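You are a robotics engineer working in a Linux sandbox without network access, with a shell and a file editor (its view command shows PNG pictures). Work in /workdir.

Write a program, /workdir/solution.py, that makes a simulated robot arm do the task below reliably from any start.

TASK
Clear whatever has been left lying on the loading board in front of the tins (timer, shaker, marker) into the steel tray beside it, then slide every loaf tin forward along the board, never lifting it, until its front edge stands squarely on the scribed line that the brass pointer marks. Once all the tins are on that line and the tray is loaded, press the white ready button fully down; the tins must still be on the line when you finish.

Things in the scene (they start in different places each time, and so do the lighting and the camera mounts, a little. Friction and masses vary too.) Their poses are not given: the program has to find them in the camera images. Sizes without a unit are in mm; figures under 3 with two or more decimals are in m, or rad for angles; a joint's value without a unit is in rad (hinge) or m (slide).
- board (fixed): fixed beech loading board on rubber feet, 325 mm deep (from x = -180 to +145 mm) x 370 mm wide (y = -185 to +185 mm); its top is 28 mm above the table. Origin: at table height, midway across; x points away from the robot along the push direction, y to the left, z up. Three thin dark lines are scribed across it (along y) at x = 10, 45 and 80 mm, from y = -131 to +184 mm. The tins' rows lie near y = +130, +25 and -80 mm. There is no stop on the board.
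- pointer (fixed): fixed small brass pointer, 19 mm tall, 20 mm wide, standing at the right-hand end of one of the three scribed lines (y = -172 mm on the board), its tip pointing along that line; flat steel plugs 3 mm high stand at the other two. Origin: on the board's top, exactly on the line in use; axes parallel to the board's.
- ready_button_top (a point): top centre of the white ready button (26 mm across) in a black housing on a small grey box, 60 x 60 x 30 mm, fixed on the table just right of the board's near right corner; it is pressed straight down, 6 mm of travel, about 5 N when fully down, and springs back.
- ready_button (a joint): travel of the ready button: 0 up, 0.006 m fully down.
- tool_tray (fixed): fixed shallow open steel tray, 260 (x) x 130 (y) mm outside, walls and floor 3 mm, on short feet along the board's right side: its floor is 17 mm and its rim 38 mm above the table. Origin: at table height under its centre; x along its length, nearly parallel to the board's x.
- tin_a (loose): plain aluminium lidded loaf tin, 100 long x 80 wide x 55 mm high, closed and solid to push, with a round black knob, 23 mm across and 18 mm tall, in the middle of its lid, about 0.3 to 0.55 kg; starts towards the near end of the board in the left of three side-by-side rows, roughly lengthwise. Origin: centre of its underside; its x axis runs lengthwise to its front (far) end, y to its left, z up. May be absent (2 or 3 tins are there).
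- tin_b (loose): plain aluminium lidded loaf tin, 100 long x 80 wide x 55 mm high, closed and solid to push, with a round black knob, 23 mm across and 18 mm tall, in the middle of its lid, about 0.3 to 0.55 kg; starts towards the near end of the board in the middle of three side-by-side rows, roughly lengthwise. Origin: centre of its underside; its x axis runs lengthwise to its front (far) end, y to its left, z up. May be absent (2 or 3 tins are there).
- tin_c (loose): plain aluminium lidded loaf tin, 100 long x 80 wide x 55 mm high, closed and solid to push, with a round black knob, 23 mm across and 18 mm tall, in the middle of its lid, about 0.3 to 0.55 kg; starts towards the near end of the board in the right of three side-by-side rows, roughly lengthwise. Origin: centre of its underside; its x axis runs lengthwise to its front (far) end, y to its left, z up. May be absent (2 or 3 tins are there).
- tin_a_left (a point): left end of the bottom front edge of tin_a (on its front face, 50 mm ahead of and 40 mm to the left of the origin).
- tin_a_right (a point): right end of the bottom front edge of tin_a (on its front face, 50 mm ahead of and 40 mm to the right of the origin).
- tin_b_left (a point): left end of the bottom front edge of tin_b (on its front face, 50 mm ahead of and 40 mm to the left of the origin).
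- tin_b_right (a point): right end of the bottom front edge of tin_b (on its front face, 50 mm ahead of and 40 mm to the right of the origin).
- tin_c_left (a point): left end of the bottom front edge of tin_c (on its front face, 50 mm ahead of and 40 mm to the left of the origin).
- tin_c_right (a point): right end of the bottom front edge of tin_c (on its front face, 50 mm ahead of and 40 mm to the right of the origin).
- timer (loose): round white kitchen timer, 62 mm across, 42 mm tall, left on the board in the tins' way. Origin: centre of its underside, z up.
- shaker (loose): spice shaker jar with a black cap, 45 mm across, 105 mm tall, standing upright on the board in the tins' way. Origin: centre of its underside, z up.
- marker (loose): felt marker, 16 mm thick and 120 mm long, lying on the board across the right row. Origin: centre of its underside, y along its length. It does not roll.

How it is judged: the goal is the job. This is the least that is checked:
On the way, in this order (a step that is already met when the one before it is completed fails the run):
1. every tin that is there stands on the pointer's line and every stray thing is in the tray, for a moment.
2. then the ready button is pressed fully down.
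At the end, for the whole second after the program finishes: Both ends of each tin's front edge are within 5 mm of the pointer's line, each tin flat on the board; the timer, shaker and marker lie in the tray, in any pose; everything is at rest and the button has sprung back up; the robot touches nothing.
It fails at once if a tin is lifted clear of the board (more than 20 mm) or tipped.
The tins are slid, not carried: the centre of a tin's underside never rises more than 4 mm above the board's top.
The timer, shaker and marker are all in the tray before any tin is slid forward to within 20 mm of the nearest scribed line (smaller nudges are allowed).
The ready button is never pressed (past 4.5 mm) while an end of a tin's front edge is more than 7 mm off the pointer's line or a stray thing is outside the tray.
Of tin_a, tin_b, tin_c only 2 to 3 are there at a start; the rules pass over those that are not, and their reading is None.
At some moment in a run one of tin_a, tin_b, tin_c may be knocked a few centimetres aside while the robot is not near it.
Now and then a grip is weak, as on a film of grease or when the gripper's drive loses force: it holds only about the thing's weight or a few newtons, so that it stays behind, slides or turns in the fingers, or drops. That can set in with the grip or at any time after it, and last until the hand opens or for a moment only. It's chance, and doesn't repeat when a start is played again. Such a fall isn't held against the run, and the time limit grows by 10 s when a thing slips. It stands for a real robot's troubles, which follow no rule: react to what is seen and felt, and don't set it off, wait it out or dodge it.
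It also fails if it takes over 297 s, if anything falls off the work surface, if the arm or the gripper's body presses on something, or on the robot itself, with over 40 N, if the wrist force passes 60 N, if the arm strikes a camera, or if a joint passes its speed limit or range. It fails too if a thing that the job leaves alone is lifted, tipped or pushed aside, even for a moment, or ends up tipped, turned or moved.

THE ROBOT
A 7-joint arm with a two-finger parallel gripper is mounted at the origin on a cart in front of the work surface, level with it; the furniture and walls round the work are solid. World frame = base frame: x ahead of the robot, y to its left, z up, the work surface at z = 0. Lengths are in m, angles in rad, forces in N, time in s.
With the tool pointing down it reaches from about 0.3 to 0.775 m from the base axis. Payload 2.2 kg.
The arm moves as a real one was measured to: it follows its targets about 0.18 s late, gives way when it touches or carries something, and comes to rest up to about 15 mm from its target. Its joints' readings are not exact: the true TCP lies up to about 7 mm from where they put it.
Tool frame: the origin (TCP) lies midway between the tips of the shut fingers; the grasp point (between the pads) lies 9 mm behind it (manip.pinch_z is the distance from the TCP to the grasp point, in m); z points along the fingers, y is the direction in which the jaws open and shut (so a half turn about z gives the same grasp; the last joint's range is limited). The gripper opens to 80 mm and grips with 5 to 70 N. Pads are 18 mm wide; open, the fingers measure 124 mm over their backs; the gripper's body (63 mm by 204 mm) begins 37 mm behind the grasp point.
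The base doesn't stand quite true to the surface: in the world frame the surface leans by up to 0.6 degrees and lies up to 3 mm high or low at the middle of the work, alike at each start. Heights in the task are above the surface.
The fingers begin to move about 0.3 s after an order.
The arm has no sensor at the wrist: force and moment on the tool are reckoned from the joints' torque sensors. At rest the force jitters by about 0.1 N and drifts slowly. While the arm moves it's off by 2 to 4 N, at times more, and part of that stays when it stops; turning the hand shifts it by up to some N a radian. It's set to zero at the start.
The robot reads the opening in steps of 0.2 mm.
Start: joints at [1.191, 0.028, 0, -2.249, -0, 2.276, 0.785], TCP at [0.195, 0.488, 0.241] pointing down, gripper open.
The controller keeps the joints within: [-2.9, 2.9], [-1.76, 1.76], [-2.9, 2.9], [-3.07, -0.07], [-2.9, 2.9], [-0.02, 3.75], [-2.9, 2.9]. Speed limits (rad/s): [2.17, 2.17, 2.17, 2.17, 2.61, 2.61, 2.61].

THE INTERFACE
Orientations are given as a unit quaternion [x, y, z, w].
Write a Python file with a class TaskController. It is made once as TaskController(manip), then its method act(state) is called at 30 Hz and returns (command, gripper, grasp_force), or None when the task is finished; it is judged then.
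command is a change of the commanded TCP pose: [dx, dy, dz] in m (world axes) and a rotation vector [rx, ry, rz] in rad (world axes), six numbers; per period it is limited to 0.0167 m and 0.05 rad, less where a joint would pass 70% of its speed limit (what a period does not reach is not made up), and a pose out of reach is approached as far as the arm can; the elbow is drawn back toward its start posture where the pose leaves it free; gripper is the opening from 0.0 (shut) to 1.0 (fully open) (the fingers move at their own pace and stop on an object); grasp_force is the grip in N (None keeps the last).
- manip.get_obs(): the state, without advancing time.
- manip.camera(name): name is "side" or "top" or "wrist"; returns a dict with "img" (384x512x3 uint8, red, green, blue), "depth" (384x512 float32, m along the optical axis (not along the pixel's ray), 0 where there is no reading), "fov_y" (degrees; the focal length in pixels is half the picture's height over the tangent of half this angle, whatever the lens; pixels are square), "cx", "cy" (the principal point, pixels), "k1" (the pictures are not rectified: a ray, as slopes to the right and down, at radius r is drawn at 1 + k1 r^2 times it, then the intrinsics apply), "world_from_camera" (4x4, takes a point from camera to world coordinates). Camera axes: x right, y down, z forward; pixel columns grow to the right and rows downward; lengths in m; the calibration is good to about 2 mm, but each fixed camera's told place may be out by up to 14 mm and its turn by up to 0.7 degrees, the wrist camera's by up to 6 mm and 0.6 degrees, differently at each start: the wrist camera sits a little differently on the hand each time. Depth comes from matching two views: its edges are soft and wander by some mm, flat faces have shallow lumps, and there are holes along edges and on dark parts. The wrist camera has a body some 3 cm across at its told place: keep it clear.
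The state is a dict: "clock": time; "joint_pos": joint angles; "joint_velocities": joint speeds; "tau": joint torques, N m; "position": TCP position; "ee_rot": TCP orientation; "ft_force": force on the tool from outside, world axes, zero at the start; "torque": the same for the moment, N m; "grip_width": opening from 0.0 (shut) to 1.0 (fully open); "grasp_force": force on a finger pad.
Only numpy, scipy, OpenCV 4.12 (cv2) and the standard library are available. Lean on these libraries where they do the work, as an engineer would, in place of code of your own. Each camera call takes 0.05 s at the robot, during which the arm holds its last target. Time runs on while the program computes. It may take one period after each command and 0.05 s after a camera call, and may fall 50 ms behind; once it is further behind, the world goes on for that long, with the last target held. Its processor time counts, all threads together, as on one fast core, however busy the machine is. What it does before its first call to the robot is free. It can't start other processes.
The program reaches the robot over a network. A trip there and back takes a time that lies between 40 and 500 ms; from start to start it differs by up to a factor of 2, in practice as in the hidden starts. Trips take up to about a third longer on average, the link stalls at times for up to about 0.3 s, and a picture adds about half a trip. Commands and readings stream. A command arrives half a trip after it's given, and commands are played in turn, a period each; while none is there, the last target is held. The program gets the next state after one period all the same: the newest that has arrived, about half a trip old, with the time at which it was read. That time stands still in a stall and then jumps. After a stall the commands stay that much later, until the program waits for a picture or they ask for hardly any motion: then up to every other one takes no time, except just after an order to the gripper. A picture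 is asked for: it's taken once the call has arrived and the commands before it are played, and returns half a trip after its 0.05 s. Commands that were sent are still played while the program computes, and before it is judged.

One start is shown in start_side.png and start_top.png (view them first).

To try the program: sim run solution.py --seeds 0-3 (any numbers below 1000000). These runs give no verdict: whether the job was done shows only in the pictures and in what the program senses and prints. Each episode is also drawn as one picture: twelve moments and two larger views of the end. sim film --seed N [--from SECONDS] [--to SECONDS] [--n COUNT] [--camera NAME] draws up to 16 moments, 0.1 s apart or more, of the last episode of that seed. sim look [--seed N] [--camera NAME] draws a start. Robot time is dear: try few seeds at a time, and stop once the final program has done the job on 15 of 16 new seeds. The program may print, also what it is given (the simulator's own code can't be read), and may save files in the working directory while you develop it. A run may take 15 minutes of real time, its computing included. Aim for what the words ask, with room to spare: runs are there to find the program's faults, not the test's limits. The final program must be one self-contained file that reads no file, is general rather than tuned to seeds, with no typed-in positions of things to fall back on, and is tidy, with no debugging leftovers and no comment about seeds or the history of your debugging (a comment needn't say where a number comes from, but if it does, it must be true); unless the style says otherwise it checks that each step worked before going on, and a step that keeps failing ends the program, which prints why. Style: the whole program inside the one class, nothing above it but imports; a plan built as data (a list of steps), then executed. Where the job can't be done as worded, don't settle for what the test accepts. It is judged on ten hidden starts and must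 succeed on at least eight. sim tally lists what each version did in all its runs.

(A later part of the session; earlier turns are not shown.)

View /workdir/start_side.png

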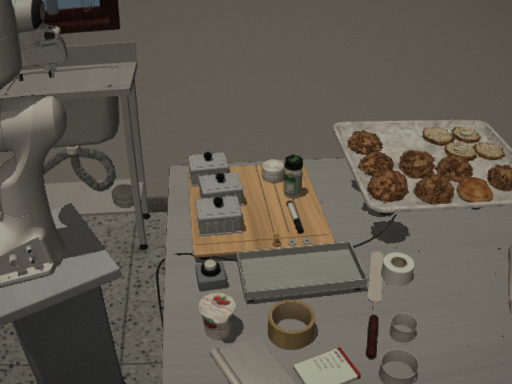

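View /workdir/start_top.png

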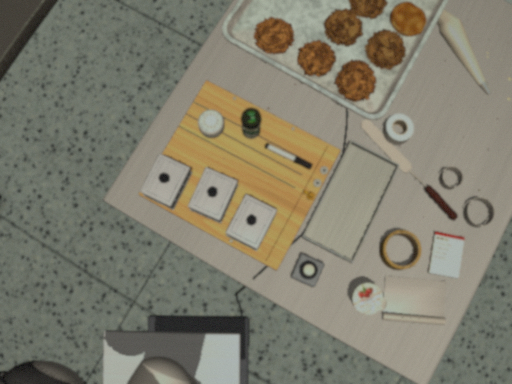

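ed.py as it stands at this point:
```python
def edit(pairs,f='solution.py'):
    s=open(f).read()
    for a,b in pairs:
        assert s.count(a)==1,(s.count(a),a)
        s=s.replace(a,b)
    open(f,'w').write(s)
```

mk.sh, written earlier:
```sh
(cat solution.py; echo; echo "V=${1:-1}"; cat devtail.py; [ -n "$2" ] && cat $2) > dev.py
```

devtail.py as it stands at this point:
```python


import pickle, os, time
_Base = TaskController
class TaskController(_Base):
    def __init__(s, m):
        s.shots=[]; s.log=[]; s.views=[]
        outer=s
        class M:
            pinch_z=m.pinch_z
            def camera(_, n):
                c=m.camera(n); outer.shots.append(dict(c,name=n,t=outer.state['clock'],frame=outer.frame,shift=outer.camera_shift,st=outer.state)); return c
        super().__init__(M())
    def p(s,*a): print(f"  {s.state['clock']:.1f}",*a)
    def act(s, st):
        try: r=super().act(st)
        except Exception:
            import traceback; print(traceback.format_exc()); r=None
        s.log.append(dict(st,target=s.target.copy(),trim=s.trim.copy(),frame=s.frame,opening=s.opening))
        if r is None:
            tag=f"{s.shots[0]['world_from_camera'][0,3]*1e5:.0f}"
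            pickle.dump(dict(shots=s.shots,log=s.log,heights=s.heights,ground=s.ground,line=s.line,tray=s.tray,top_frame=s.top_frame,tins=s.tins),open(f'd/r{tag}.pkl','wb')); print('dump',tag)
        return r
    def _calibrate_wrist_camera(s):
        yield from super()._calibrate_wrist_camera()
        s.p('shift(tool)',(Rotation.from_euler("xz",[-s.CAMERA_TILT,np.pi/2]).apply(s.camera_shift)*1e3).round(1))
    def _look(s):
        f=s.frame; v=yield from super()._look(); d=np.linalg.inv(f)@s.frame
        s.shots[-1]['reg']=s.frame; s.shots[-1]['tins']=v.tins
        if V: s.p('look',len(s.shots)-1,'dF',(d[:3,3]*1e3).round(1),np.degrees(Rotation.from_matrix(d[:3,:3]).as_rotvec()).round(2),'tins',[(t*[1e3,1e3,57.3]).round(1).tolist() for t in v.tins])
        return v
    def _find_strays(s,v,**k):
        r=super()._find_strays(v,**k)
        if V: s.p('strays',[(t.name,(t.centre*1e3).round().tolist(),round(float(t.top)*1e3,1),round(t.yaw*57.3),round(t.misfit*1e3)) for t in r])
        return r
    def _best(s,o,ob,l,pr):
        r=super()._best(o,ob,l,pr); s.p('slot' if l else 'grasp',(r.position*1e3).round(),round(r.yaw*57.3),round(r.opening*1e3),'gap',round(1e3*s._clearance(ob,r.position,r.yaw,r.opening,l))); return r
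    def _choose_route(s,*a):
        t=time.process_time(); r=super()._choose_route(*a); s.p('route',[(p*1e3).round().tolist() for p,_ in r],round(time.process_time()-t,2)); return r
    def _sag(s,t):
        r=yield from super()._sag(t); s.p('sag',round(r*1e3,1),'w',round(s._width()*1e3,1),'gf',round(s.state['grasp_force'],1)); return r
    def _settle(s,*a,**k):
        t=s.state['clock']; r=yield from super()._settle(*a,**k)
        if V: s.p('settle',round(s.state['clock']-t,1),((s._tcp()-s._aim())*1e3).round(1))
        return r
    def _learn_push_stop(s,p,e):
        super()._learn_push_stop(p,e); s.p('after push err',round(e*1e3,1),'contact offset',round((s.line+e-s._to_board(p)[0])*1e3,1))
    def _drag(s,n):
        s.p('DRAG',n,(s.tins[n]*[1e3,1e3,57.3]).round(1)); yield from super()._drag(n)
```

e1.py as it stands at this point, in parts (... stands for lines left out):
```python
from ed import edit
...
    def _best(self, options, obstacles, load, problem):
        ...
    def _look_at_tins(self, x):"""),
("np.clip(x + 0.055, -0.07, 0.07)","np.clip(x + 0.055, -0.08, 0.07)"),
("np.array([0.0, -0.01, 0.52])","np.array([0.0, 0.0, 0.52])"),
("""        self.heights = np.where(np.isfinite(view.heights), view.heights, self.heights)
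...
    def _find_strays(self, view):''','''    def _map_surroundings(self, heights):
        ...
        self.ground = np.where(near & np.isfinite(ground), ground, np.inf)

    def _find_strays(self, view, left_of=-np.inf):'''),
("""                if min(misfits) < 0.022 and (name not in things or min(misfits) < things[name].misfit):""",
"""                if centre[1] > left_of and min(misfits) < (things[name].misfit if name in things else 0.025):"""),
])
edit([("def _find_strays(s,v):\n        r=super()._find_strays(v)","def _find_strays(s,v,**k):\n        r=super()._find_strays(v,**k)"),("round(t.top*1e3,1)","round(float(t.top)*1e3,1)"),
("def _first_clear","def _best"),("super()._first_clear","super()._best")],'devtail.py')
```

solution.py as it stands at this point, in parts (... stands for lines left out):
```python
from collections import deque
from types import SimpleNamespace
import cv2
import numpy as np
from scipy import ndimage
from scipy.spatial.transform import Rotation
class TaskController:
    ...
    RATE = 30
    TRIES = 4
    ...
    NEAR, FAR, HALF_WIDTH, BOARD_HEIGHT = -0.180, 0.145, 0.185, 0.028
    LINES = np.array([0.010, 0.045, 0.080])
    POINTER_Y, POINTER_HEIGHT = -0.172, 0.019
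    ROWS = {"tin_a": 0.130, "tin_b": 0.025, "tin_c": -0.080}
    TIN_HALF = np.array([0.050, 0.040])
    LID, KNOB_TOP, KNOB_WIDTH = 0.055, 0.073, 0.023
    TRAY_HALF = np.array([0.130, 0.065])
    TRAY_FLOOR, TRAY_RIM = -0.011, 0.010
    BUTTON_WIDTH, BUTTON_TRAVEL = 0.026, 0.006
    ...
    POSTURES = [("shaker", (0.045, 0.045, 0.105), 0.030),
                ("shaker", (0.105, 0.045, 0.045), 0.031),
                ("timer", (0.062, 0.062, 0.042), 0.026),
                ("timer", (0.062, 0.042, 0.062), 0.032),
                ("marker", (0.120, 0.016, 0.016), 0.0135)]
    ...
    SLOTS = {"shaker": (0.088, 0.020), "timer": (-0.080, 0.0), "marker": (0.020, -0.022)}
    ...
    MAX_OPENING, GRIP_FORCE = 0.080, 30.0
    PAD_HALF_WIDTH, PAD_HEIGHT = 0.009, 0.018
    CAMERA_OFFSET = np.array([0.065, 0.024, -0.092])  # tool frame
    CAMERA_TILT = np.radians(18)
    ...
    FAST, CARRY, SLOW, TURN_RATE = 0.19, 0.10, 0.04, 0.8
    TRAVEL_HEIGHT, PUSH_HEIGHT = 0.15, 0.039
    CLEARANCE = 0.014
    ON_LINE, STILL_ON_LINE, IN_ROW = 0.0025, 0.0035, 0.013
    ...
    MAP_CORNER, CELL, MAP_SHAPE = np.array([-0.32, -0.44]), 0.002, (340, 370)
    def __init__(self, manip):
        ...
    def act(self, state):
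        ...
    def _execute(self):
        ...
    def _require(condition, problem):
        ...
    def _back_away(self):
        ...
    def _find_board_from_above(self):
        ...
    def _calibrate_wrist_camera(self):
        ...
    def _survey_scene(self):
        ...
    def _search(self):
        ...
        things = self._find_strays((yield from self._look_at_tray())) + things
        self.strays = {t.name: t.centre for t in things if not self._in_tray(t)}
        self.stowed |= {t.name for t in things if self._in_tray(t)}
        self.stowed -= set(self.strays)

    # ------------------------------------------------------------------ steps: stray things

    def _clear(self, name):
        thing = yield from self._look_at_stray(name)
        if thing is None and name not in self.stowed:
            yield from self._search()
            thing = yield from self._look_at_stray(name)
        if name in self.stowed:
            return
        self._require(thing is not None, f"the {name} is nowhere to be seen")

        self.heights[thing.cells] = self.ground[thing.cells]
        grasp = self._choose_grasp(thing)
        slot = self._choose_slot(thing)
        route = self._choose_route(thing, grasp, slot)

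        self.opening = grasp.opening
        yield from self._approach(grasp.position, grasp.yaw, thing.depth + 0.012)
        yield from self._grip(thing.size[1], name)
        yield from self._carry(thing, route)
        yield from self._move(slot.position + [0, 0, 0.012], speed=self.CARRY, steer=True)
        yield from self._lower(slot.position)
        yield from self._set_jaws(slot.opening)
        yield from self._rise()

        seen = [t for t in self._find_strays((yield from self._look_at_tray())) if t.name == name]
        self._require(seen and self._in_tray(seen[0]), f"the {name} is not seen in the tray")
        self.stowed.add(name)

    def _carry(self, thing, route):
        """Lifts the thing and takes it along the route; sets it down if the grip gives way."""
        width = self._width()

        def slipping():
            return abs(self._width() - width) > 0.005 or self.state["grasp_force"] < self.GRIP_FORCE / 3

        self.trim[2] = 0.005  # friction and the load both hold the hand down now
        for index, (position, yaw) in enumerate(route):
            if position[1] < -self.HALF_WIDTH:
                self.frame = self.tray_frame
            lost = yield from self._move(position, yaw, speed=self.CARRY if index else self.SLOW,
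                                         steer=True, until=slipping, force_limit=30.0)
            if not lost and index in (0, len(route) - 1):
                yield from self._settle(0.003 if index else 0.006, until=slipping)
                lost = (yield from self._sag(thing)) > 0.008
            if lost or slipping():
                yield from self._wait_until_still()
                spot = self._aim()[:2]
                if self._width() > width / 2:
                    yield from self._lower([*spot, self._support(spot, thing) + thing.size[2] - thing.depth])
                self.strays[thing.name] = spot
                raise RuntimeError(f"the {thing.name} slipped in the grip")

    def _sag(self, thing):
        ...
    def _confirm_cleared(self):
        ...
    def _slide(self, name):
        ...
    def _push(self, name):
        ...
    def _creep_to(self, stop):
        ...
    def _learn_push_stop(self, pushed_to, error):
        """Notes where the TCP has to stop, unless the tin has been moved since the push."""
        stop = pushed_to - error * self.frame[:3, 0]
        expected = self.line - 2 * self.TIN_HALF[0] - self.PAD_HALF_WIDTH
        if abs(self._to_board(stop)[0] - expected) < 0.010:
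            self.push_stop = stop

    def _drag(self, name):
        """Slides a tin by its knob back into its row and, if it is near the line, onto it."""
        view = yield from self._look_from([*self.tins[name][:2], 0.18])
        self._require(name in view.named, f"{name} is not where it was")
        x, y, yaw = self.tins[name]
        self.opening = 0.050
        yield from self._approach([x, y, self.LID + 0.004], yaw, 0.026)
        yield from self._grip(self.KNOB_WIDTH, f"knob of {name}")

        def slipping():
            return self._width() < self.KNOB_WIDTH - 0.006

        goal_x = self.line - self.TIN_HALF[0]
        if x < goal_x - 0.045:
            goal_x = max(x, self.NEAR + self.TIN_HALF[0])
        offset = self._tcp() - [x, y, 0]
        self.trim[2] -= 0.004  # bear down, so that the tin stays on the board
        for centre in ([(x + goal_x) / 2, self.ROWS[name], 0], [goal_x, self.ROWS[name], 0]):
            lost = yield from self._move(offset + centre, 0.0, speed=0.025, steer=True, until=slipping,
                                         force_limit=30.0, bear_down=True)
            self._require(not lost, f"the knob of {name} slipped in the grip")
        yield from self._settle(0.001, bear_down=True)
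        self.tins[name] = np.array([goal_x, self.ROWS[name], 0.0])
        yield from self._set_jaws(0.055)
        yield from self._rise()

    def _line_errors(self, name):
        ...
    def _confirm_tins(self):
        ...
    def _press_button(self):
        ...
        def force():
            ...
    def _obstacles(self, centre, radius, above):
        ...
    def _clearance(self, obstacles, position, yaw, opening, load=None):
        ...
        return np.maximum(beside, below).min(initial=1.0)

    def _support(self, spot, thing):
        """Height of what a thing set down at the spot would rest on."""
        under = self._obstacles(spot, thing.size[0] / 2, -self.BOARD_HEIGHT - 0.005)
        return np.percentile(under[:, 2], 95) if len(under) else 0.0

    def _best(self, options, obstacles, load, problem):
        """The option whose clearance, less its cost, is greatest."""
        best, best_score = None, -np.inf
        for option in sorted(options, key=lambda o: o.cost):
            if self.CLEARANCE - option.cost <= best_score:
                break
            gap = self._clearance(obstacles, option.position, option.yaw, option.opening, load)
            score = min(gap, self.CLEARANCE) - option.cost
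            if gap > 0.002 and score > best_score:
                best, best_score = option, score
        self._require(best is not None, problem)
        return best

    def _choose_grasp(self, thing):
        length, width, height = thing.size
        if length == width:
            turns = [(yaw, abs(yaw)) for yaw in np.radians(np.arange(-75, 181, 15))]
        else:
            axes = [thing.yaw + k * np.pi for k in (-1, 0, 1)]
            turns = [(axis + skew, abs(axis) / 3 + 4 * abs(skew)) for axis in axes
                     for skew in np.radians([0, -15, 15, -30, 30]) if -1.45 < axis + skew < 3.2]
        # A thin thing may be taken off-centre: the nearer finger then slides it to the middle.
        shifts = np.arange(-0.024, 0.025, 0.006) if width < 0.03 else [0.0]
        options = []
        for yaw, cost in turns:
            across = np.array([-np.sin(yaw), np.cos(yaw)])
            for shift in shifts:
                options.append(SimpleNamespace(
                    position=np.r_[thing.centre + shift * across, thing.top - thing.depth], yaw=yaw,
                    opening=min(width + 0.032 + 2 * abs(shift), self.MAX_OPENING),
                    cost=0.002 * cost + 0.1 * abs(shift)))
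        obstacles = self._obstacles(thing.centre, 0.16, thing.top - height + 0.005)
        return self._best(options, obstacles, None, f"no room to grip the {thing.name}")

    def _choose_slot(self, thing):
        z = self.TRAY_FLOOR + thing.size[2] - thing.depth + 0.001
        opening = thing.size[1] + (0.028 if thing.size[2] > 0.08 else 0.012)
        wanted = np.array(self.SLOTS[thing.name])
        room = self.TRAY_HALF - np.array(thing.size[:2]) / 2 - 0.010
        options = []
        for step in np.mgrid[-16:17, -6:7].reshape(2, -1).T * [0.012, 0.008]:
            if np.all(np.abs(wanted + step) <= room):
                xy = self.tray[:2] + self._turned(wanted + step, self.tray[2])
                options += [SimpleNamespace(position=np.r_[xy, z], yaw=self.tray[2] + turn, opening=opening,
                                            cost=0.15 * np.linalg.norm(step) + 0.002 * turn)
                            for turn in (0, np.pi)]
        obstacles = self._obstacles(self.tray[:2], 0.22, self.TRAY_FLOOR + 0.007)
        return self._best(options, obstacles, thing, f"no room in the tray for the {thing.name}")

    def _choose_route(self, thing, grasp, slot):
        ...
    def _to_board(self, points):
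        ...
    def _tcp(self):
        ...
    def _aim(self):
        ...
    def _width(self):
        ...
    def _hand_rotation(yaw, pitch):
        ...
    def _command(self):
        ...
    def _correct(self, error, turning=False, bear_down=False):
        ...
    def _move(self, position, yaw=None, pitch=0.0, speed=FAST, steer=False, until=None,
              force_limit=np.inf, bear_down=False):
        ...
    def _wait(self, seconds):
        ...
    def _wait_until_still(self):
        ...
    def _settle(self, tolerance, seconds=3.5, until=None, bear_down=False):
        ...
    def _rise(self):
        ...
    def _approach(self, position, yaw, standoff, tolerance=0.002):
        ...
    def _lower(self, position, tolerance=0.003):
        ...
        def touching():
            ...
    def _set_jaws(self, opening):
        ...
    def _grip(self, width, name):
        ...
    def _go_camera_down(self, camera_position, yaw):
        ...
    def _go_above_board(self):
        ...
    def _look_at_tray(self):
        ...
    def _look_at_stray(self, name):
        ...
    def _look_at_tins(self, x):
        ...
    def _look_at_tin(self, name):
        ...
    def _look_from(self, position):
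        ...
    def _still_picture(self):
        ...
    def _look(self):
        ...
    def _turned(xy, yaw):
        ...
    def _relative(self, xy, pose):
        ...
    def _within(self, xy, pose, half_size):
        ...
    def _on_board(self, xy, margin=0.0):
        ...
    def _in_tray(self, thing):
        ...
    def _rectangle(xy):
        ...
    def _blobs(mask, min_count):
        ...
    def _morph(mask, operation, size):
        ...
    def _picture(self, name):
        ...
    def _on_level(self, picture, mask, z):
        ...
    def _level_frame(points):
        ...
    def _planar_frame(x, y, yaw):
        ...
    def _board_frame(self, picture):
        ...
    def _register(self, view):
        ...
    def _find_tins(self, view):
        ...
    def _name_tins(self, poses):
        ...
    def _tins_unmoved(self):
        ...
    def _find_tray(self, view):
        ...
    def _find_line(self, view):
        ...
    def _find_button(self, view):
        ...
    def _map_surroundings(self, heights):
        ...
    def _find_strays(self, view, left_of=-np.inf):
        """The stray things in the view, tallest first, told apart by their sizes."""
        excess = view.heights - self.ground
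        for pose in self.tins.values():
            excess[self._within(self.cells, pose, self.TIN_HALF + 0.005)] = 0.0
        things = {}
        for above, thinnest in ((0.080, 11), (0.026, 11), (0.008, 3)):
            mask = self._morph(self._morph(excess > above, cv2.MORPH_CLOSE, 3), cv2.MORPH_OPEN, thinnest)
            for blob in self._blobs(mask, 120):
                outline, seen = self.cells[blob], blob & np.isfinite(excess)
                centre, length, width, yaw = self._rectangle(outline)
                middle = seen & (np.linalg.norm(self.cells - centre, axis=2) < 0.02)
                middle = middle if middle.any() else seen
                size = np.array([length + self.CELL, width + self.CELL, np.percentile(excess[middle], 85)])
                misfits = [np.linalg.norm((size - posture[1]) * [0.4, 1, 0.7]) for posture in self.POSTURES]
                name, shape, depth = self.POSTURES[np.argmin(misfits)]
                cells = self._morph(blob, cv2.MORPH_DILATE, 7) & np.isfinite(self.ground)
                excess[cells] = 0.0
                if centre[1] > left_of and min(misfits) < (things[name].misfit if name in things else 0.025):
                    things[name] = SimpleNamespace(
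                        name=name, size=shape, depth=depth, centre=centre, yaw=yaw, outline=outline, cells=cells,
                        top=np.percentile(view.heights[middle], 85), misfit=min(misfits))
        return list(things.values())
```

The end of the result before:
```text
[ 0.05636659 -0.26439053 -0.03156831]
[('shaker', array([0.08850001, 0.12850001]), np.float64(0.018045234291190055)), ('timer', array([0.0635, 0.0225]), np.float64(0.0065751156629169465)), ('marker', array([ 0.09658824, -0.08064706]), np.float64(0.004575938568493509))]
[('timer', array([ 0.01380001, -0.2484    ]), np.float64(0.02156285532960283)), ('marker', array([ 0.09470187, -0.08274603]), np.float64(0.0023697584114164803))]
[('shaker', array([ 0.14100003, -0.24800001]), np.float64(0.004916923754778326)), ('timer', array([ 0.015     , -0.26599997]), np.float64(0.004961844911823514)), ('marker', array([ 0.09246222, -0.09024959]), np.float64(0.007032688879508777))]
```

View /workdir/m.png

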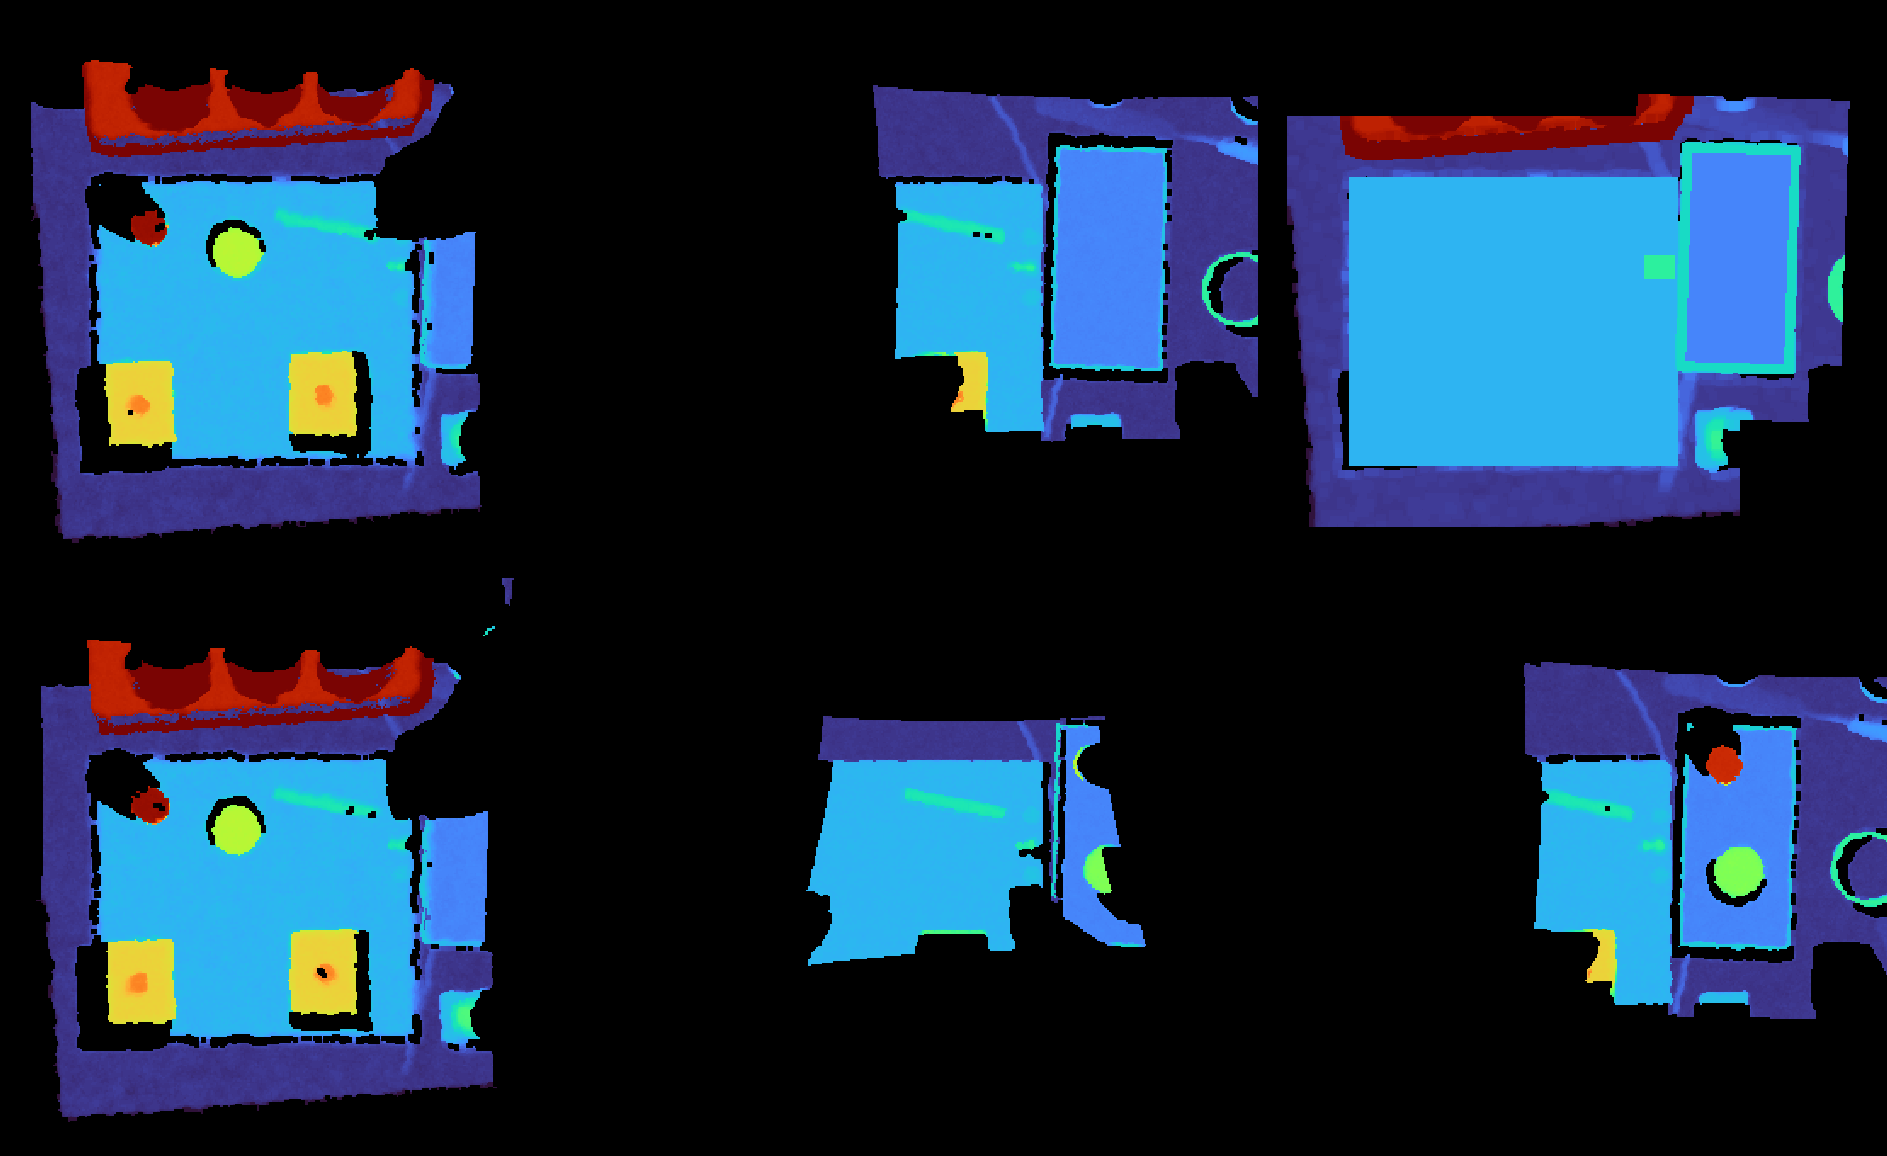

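```bash
cd /workdir; cat > e2.py <<'E'
from ed import edit
s=open('solution.py').read()
a=s.index("    def _clear(self, name):"); b=s.index("        slot = self._choose_slot(thing)")
s=s[:a]+'''    def _clear(self, name):
        for chances_left in (2, 1, 0):
            thing = yield from self._look_at_stray(name)
            if thing is None and name not in self.stowed:
                yield from self._search()
                thing = yield from self._look_at_stray(name)
            if name in self.stowed:
                return
            self._require(thing is not None, f"the {name} is nowhere to be seen")
            self.heights[thing.cells] = self.fixtures[thing.cells]
            grasp = self._choose_grasp(thing)
            if grasp.gap > 0.008 or not chances_left or not (yield from self._make_room(thing)):
                break
        self._require(grasp.gap > 0.002, f"no room to grip the {name}")
'''+s[b:]
s=s.replace('''    def _carry(self, thing, route):''','''    def _make_room(self, thing):
        """Draws a low thing away from the board's far edge, or slides the nearest tin back.
        Returns whether there was anything to do."""
        tin = min(self.tins, key=lambda name: np.linalg.norm(self.tins[name][:2] - thing.centre))
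        yaw = thing.yaw % np.pi + np.pi / 2  # across the thing, the camera toward the robot
        pull, parked = thing.centre[0] - 0.068, self.NEAR + self.TIN_HALF[0]
        self.strays[thing.name] = thing.centre
        if pull > 0.012 and thing.size[2] < 0.05 and abs(yaw - np.pi) < 0.7:
            toward = np.array([np.cos(yaw), np.sin(yaw), 0.0])
            touch = np.r_[thing.centre, thing.top - thing.depth + 0.002]
            touch -= toward * (thing.size[1] / 2 + self.PAD_HALF_WIDTH)
            self.opening = 0.030
            yield from self._approach(touch - 0.009 * toward, yaw, thing.depth + 0.012)
            yield from self._move(touch + pull * toward, speed=self.SLOW, steer=True, force_limit=15.0)
            yield from self._settle(0.003)
            yield from self._move(self._aim() - 0.012 * toward, speed=self.SLOW)
            yield from self._rise()
            self.strays[thing.name] = thing.centre + pull * toward[:2]
        elif self.tins[tin][0] > parked + 0.012:
            yield from self._drag(tin, parked)
        else:
            return False
        return True

    def _carry(self, thing, route):''')
open('solution.py','w').write(s)
edit([
("        slot = self._choose_slot(thing)\n","        slot = self._choose_slot(thing)\n        self._require(slot.gap > 0.002, f\"no room in the tray for the {name}\")\n"),
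('''    def _best(self, options, obstacles, load, problem):
        """The option whose clearance, less its cost, is greatest."""''','''    def _best(self, options, obstacles, load=None):
        """The option whose clearance, less its cost, is greatest; cramped ones come last."""'''),
('''            gap = self._clearance(obstacles, option.position, option.yaw, option.opening, load)
            score = min(gap, self.CLEARANCE) - option.cost
            if gap > 0.002 and score > best_score:
                best, best_score = option, score
        self._require(best is not None, problem)
''','''            option.gap = self._clearance(obstacles, option.position, option.yaw, option.opening, load)
            score = min(option.gap, self.CLEARANCE) - option.cost - (option.gap <= 0.002)
            if score > best_score:
                best, best_score = option, score
'''),
(''', obstacles, None, f"no room to grip the {thing.name}")''',", obstacles)"),
(''', obstacles, thing, f"no room in the tray for the {thing.name}")''',", obstacles, thing)"),
("""            turns = [(yaw, abs(yaw)) for yaw in np.radians(np.arange(-75, 181, 15))]
""","""            turns = [(yaw, 0.0) for yaw in np.radians(np.arange(-75, 181, 15))]
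"""),
("""            axes = [thing.yaw + k * np.pi for k in (-1, 0, 1)]
            turns = [(axis + skew, abs(axis) / 3 + 4 * abs(skew)) for axis in axes
                     for skew in np.radians([0, -15, 15, -30, 30]) if -1.45 < axis + skew < 3.2]
        # A thin thing may be taken off-centre: the nearer finger then slides it to the middle.
        shifts = np.arange(-0.024, 0.025, 0.006) if width < 0.03 else [0.0]
        options = []
        for yaw, cost in turns:
            across = np.array([-np.sin(yaw), np.cos(yaw)])
            for shift in shifts:
                options.append(SimpleNamespace(
                    position=np.r_[thing.centre + shift * across, thing.top - thing.depth], yaw=yaw,
                    opening=min(width + 0.032 + 2 * abs(shift), self.MAX_OPENING),
                    cost=0.002 * cost + 0.1 * abs(shift)))
""","""            turns = [(thing.yaw + half_turns * np.pi + skew, skew)
                     for half_turns in (-1, 0, 1) for skew in np.radians([0, -15, 15, -30, 30])]
        # A thing may be taken askew or off-centre: the closing fingers then bring it to the middle.
        options = []
        for yaw, skew in turns:
            across = np.array([-np.sin(yaw), np.cos(yaw)])
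            for shift in np.arange(-6, 7) * 0.004:
                span = width / np.cos(skew) + 2 * self.PAD_HALF_WIDTH * abs(np.tan(skew)) + 2 * abs(shift)
                if span < self.MAX_OPENING - 0.015 and -1.45 < yaw < 3.2:
                    options.append(SimpleNamespace(
                        position=np.r_[thing.centre + shift * across, thing.top - thing.depth], yaw=yaw,
                        opening=min(span + 0.032, self.MAX_OPENING),
                        cost=0.001 * abs(yaw) + 0.008 * abs(skew) + (0.1 if width < 0.03 else 1) * abs(shift)))
"""),
("""    def _drag(self, name):
        \"\"\"Slides a tin by its knob back into its row and, if it is near the line, onto it.\"\"\"
""","""    def _drag(self, name, goal_x=None):
        \"\"\"Slides a tin by its knob into its row: to goal_x, or else onto the line if that is near.\"\"\"
"""),
("""        goal_x = self.line - self.TIN_HALF[0]
        if x < goal_x - 0.045:
            goal_x = max(x, self.NEAR + self.TIN_HALF[0])
""","""        if goal_x is None:
            on_line = self.line - self.TIN_HALF[0]
            goal_x = on_line if x > on_line - 0.045 else max(x, self.NEAR + self.TIN_HALF[0])
"""),
("""        for above, thinnest in ((0.080, 11), (0.026, 11), (0.008, 3)):
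            mask = self._morph(self._morph(excess > above, cv2.MORPH_CLOSE, 3), cv2.MORPH_OPEN, thinnest)
""","""        for above, holes, thinnest in ((0.080, 9, 5), (0.026, 5, 11), (0.008, 3, 3)):
            mask = self._morph(self._morph(excess > above, cv2.MORPH_CLOSE, holes), cv2.MORPH_OPEN, thinnest)
"""),
])
edit([("def _best(s,o,ob,l,pr):","def _best(s,o,ob,l=None):"),("_best(o,ob,l,pr)","_best(o,ob,l)"),("def _drag(s,n):","def _drag(s,n,*a):"),("super()._drag(n)","super()._drag(n,*a)")],'devtail.py')
E
python3 e2.py; sh mk.sh; sim run dev.py --seeds 0-1
```

```text
seed 0: ran (144.41 s, 0.53 s of it while the program computed)
  peaks (forces smoothed over 0.04 s; joint_speed as a share of its limit): {'wrist_N': 17.8, 'joint_speed': 0.58}
  printed:
      1.4 shift(tool) [ 4.2 -1.8  1.2]
      7.1 look 4 dF [-0.4  0.5  0.1] [-0.    0.01 -0.11] tins [[-113.7, 135.9, 2.0], [-103.1, -79.6, -0.6]]
      9.7 look 5 dF [-2.   6.8 -0.1] [ 0.51 -0.13  0.61] tins []
      9.7 strays [('shaker', [93.0, 125.0], 105.7, 49, 4), ('timer', [62.0, 23.0], 42.8, 45, 7), ('marker', [98.0, -72.0], 14.6, 80, 7)]
    Line at 45 mm; tin_a, tin_c, shaker, timer, marker found.
      12.5 look 6 dF [4.6 0.7 1.4] [ 0.36 -0.59 -0.19] tins []
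      12.5 strays [('shaker', [95.0, 126.0], 105.8, -27, 2), ('timer', [64.0, 24.0], 42.8, 45, 3), ('marker', [101.0, -51.0], 14.9, 78, 22)]
      12.5 grasp [ 95. 126.  76.] 0 77 gap 28
      12.5 slot [ 145. -247.   65.] -2 73 gap 15
      12.5 route [[95.0, 126.0, 99.0], [0.0, 126.0, 99.0], [0.0, -247.0, 99.0], [145.0, -247.0, 99.0]] 0.3
      14.9 settle 0.9 [-1.6 -0.4  1.1]
      17.1 settle 0.4 [-0.1  0.2  1.6]
      19.1 settle 0.4 [ 3.8  2.  -0.5]
      19.4 sag 1.4 w 43.9 gf 30.0
      27.1 settle 1.3 [-1.6  1.  -1.5]
      27.4 sag 1.5 w 43.9 gf 30.0
      29.3 settle 0.5 [-1.5 -0.   1.3]
      32.5 look 9 dF [ 0.  -0.4  0. ] [ 0.01 -0.04  0.08] tins []
      32.5 strays [('shaker', [142.0, -249.0], 94.8, 0, 3), ('marker', [93.0, -89.0], 14.7, 78, 3)]
      34.8 look 10 dF [3.6 2.  1.5] [ 0.31 -0.41 -0.18] tins []
      34.8 strays [('timer', [64.0, 21.0], 42.9, 0, 4), ('marker', [95.0, -82.0], 15.0, 77, 4)]
      34.8 grasp [64. 21. 17.] 0 80 gap 22
      34.8 slot [ -24. -262.    6.] -2 74 gap 13
      34.8 route [[64.0, 21.0, 50.0], [-24.0, -262.0, 50.0]] 0.27
      38.6 settle 1.5 [1.6 0.3 1.1]
      41.3 settle 1.2 [-1.9 -0.2 -0.6]
      43.5 settle 0.4 [ 5.7  1.3 -0. ]
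      43.8 sag -0.0 w 59.4 gf 30.0
      48.2 settle 1.0 [-1.1  2.6  0.7]
      48.6 sag -0.1 w 59.4 gf 30.0
      51.4 settle 1.5 [-2.3  0.9  1.6]
      54.6 look 13 dF [-0.1  0.4  0.2] [ 0.02 -0.    0.07] tins []
      54.6 strays [('shaker', [142.0, -248.0], 94.8, 0, 5), ('timer', [-23.0, -266.0], 31.8, 45, 5), ('marker', [95.0, -87.0], 15.0, 75, 5)]
      56.5 look 14 dF [2.4 2.1 0.4] [ 0.12 -0.29 -0.26] tins []
      56.5 strays [('timer', [-26.0, -250.0], 31.6, 0, 21), ('marker', [95.0, -83.0], 14.8, 80, 3)]
      56.5 grasp [ 71. -79.   1.] 80 80 gap 15
      56.5 slot [  76. -279.   -7.] -2 28 gap 7
      56.5 route [[71.0, -79.0, 46.0], [20.0, -79.0, 46.0], [20.0, -279.0, 46.0], [76.0, -279.0, 46.0]] 0.61
      62.4 settle 1.8 [-1.4 -0.2  0.3]
      63.9 settle 0.4 [0.3 0.2 0. ]
      67.4 settle 1.0 [ 5.8  0.8 -0. ]
      67.7 sag -0.8 w 14.5 gf 10.5
      72.3 settle 1.1 [-2.2  1.3  0.9]
      72.6 sag -0.8 w 14.5 gf 10.5
      74.3 settle 0.4 [ 0.  -0.2  1.3]
      77.7 look 17 dF [ 0.2 -0.  -0.3] [-0.04  0.02 -0.11] tins []
      77.7 strays [('shaker', [141.0, -249.0], 94.7, -45, 4), ('timer', [-23.0, -266.0], 31.7, 45, 6), ('marker', [79.0, -281.0], 3.6, 0, 2)]
      80.3 look 18 dF [ 1.7 -7.8  0.1] [-0.58  0.2  -0.64] tins [[-172.5, 107.1, 4.1], [-103.0, -78.9, 1.3]]
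      80.3 strays []
      83.2 look 19 dF [4.  9.6 3.2] [ 0.99 -0.67  0.4 ] tins [[-172.3, 107.1, 4.3], [-104.2, -79.0, -0.4]]
      83.2 DRAG tin_a [-172.3  107.1    4.3]
      84.6 look 20 dF [0.  3.6 1. ] [0.37 0.03 0.34] tins [[-174.9, 108.4, 4.0]]
      87.8 settle 1.7 [1.2 0.7 1.3]
      90.8 settle 1.9 [-1.4 -1.8 -1.9]
      97.2 settle 3.1 [ 0.8  0.5 -0.7]
      100.3 look 21 dF [ 0. -3. -1.] [-0.33 -0.08 -0.45] tins [[-128.3, 126.8, -0.4], [-104.1, -79.7, 0.2]]
      103.2 settle 0.4 [-0.4 -0.9  0.8]
      106.0 settle 1.1 [-2.3 -2.   2.6]
      114.2 look 22 dF [0.  0.6 0. ] [0.02 0.01 0.35] tins [[-6.7, 127.5, -0.4], [-104.4, -79.6, -0.9]]
      114.2 after push err -1.7 contact offset 114.8
      115.2 look 23 dF [-0.1 -0.6 -0.3] [-0.03  0.   -0.16] tins [[-8.3, 127.8, -1.2], [-103.7, -79.7, 0.1]]
      119.9 settle 2.2 [-3.3 -1.6 -1.6]
      122.2 settle 0.4 [-0.3  0.2  0.4]
      129.9 look 24 dF [ 0.  -0.1 -0.1] [-0.04  0.02  0.11] tins [[-8.0, 127.7, -0.6], [-6.3, -79.5, -0.9]]
      129.9 after push err -1.3 contact offset 114.0
      131.2 look 25 dF [-0.4 -1.6 -1.3] [-0.13 -0.02 -0.31] tins [[-8.0, 128.3, -0.4], [-4.8, -78.6, -0.4]]
    Front edges from the line, mm: {'tin_a': [-2.8, -3.3], 'tin_c': [0.5, -0.1]}
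      133.8 look 26 dF [-0.   1.1  0.3] [-0.06  0.49  0.16] tins []
      137.0 settle 1.5 [-0.7  0.7  1.6]
    Button pressed 6.0 mm down with 15 N.
      142.5 look 28 dF [ 0.  -1.1 -0.4] [ 0.05 -0.46 -0.16] tins [[-7.9, 128.3, -0.5], [-5.2, -79.2, -0.4]]
    Front edges from the line, mm: {'tin_a': [-2.6, -3.3], 'tin_c': [0.1, -0.5]}
    Finished after 142 s.
    dump 26900
seed 1: ran (172.32 s, 0.52 s of it while the program computed)
  peaks (forces smoothed over 0.04 s; joint_speed as a share of its limit): {'wrist_N': 16.52, 'joint_speed': 0.59}
  printed:
      1.4 shift(tool) [ 3.6  4.6 -0.1]
      6.6 look 4 dF [-0.8  0.5  0.1] [-0.   -0.01  0.21] tins [[-110.1, 127.1, 5.4], [-110.9, 20.8, 4.2], [-108.5, -75.2, 1.0]]
      9.1 look 5 dF [-4.9  5.8 -1.8] [0.2  0.29 0.33] tins []
      9.1 strays [('shaker', [77.0, 16.0], 106.1, 0, 5), ('timer', [70.0, 112.0], 43.0, 45, 5), ('marker', [74.0, -66.0], 14.7, -82, 5)]
    Line at 10 mm; tin_a, tin_b, tin_c, shaker, timer, marker found.
      11.2 look 6 dF [3.8 0.7 3.6] [ 0.24 -0.5   0.13] tins []
      11.2 strays [('shaker', [80.0, 16.0], 106.0, 27, 1), ('timer', [72.0, 109.0], 43.0, -45, 5), ('marker', [73.0, -74.0], 14.9, -80, 4)]
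      11.2 grasp [80. 16. 76.] 0 77 gap 33
      11.2 slot [ 135. -245.   65.] 0 73 gap 16
      11.2 route [[80.0, 16.0, 109.0], [135.0, -245.0, 109.0]] 0.29
      13.6 settle 1.0 [-0.9  0.1  1.8]
      15.8 settle 0.4 [0.6 0.1 1.5]
      18.0 settle 0.5 [ 2.4  0.6 -0. ]
      18.3 sag 1.0 w 43.9 gf 30.0
      21.6 settle 0.4 [ 2.  1. -1.]
      22.0 sag 1.1 w 43.9 gf 30.0
      23.5 settle 0.4 [1.4 0.1 1.8]
      26.4 look 9 dF [ 0.2 -0.3  0.1] [-0.01 -0.07  0.05] tins []
      26.4 strays [('shaker', [131.0, -245.0], 94.9, 0, 3), ('marker', [75.0, -85.0], 15.0, -79, 9)]
      29.1 look 10 dF [4.1 2.5 4.3] [ 0.45 -0.55  0.11] tins []
      29.1 strays [('timer', [72.0, 110.0], 42.9, -45, 4), ('marker', [69.0, -43.0], 14.7, -80, 23)]
      29.1 grasp [ 72. 110.  17.] 0 80 gap 0
      29.1 DRAG tin_a [-110.1  127.1    5.4]
      30.7 look 11 dF [0.  3.1 1.7] [0.28 0.01 0.52] tins [[-108.7, 128.5, 5.0], [-109.7, 21.5, 2.7]]
      32.7 settle 0.4 [-0.   0.2  0.3]
      34.9 settle 1.1 [ 0.  -0.4  1.9]
      40.6 settle 3.9 [-0.7  1.  -1.1]
      43.9 look 12 dF [ 0.  -3.3 -1.5] [-0.31 -0.   -0.52] tins []
      43.9 strays [('timer', [73.0, 112.0], 43.0, -45, 4), ('marker', [70.0, -50.0], 14.8, -79, 18)]
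      43.9 grasp [ 73. 112.  17.] 0 80 gap 47
      43.9 slot [ -33. -265.    6.] 0 74 gap 11
      43.9 route [[73.0, 112.0, 50.0], [-33.0, -265.0, 50.0]] 0.33
      47.1 settle 1.2 [-0.   0.2  1.9]
      49.1 settle 0.5 [0.6 0.5 0.4]
      52.0 settle 1.2 [ 5.7  1.8 -0.5]
      52.3 sag 0.2 w 59.2 gf 30.0
      56.9 settle 0.4 [-1.6 -2.1  0.8]
      57.2 sag 0.2 w 59.2 gf 30.0
      60.0 settle 1.6 [-1.9  0.9  1.7]
      63.4 look 15 dF [0.  0.2 0.1] [-0.02 -0.02  0.02] tins []
      63.4 strays [('shaker', [131.0, -244.0], 94.9, 63, 3), ('timer', [-35.0, -271.0], 31.9, 45, 4), ('marker', [75.0, -85.0], 15.2, -82, 9)]
      65.2 look 16 dF [2.  2.  2.6] [ 0.23 -0.32  0.23] tins []
      65.2 strays [('marker', [74.0, -74.0], 14.9, -81, 3), ('timer', [-35.0, -249.0], 31.5, 5, 24)]
      65.2 grasp [ 74. -74.   1.] -81 48 gap 19
      65.2 slot [  67. -279.   -7.] 0 28 gap 6
      65.2 route [[74.0, -74.0, 46.0], [40.0, -74.0, 46.0], [40.0, -279.0, 46.0], [67.0, -279.0, 46.0]] 0.57
      73.0 settle 3.9 [ 1.9  0.1 -0.2]
      76.0 settle 1.9 [-2.8 -0.1 -0.2]
      78.7 settle 0.6 [5.8 0.4 1.3]
      79.0 sag -1.1 w 14.3 gf 30.0
      82.6 settle 0.6 [-1.5  2.   1.6]
      83.0 sag -1.0 w 14.3 gf 30.0
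      84.6 settle 0.4 [-0.1  0.2  1.8]
      88.1 look 19 dF [ 0.4 -0.3 -0.1] [ 0.01  0.03 -0.13] tins []
      88.1 strays [('shaker', [131.0, -244.0], 94.9, -63, 1), ('timer', [-36.0, -270.0], 31.8, 45, 4), ('marker', [67.0, -284.0], 3.5, 1, 2)]
      90.7 look 20 dF [ 3.8 -6.5  1.5] [-0.29 -0.19 -0.34] tins [[-132.0, 120.4, -0.8], [-160.5, 39.6, -0.8], [-107.8, -74.7, 0.5]]
      90.7 strays []
      93.3 look 21 dF [1.1 8.  3.5] [ 0.66 -0.31  0.41] tins [[-132.9, 120.1, 0.2], [-159.7, 40.2, -1.0], [-107.5, -75.3, 0.5]]
      93.3 DRAG tin_b [-159.7   40.2   -1. ]
      94.6 look 22 dF [-0.  -5.5  1.1] [0.25 0.07 0.28] tins [[-134.2, 129.3, -0.5], [-162.2, 49.4, -0.9], [-109.5, -65.1, 0.1]]
      96.6 settle 0.4 [-0.2 -0.3  0.8]
      98.8 settle 1.1 [-0.2 -0.2  1.8]
      103.0 settle 1.5 [-0.1  1.  -0.6]
      105.9 look 23 dF [ 0.1  5.9 -1. ] [-0.21 -0.07 -0.27] tins [[-132.6, 120.0, -0.2], [-127.2, 11.8, 0.0], [-107.7, -75.1, 0.7]]
      108.6 settle 0.4 [ 0.3 -1.2  1.8]
      111.5 settle 1.0 [-2.3 -1.   3. ]
      118.8 look 24 dF [0.2 0.2 0.1] [ 0.06 -0.01  0.04] tins [[-44.0, 126.3, -0.2], [-127.0, 12.3, 0.7], [-107.7, -75.1, 0.3]]
      118.8 after push err -4.0 contact offset 113.4
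      121.3 settle 0.4 [-0.2 -0.3  2. ]
      124.1 settle 1.0 [-2.2 -1.3  2.9]
      130.3 look 25 dF [-0.3 -1.3 -1. ] [-0.13  0.01 -0.07] tins [[-40.1, 127.0, -0.9], [-127.2, 12.1, 0.2], [-107.0, -74.5, -1.0]]
      130.3 after push err -0.1 contact offset 113.3
      131.5 look 26 dF [0.3 0.8 0.7] [0.07 0.   0.05] tins [[-40.0, 126.6, -1.4], [-127.4, 12.3, -0.3], [-107.6, -74.5, 0.4]]
      135.7 settle 2.0 [-3.7 -1.3 -0.4]
      137.9 settle 0.4 [0.3 1.5 0.2]
      145.1 look 27 dF [-0.2  0.3  0.1] [0.   0.01 0.01] tins [[-40.2, 126.5, -1.2], [-39.8, 16.8, -0.8], [-107.3, -75.1, 0.5]]
      145.1 after push err 0.2 contact offset 113.5
      145.9 look 28 dF [ 0.1 -0.2 -0.1] [-0.   -0.02 -0.03] tins [[-40.3, 126.8, -0.8], [-40.0, 16.9, 0.3], [-107.8, -75.2, 0.4]]
      149.6 settle 1.3 [-3.  -0.7  2.5]
      151.8 settle 0.4 [ 1.   0.1 -0. ]
      158.8 look 29 dF [-0.  -0.1 -0.1] [-0.03 -0.02  0.  ] tins [[-40.3, 126.5, -1.5], [-40.0, 16.8, 0.1], [-39.9, -78.2, -0.7]]
      158.8 after push err 0.1 contact offset 113.8
      160.2 look 30 dF [-0.2 -0.8 -0.8] [-0.07  0.04 -0.02] tins [[-40.3, 127.0, -1.8], [-39.4, 16.5, -0.6], [-40.0, -78.2, -0.5]]
    Front edges from the line, mm: {'tin_a': [0.9, -1.5], 'tin_b': [1.0, 0.2], 'tin_c': [0.4, -0.4]}
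      162.6 look 31 dF [-0.   2.  -2.4] [-0.16  0.5   0.39] tins []
      165.4 settle 1.3 [-0.7  0.7  1.7]
    Button pressed 5.7 mm down with 15 N.
      170.6 look 33 dF [-0.  -2.   2.3] [ 0.15 -0.51 -0.4 ] tins [[-40.5, 126.8, -1.2], [-39.7, 16.3, -0.1], [-39.6, -78.3, -0.4]]
    Front edges from the line, mm: {'tin_a': [0.4, -1.3], 'tin_b': [0.4, 0.2], 'tin_c': [0.7, 0.1]}
    Finished after 171 s.
    dump 25877
seed 0 drawn, picture: /workdir/pics/film_11_0.png
seed 1 drawn, picture: /workdir/pics/film_11_1.png
2 run
```

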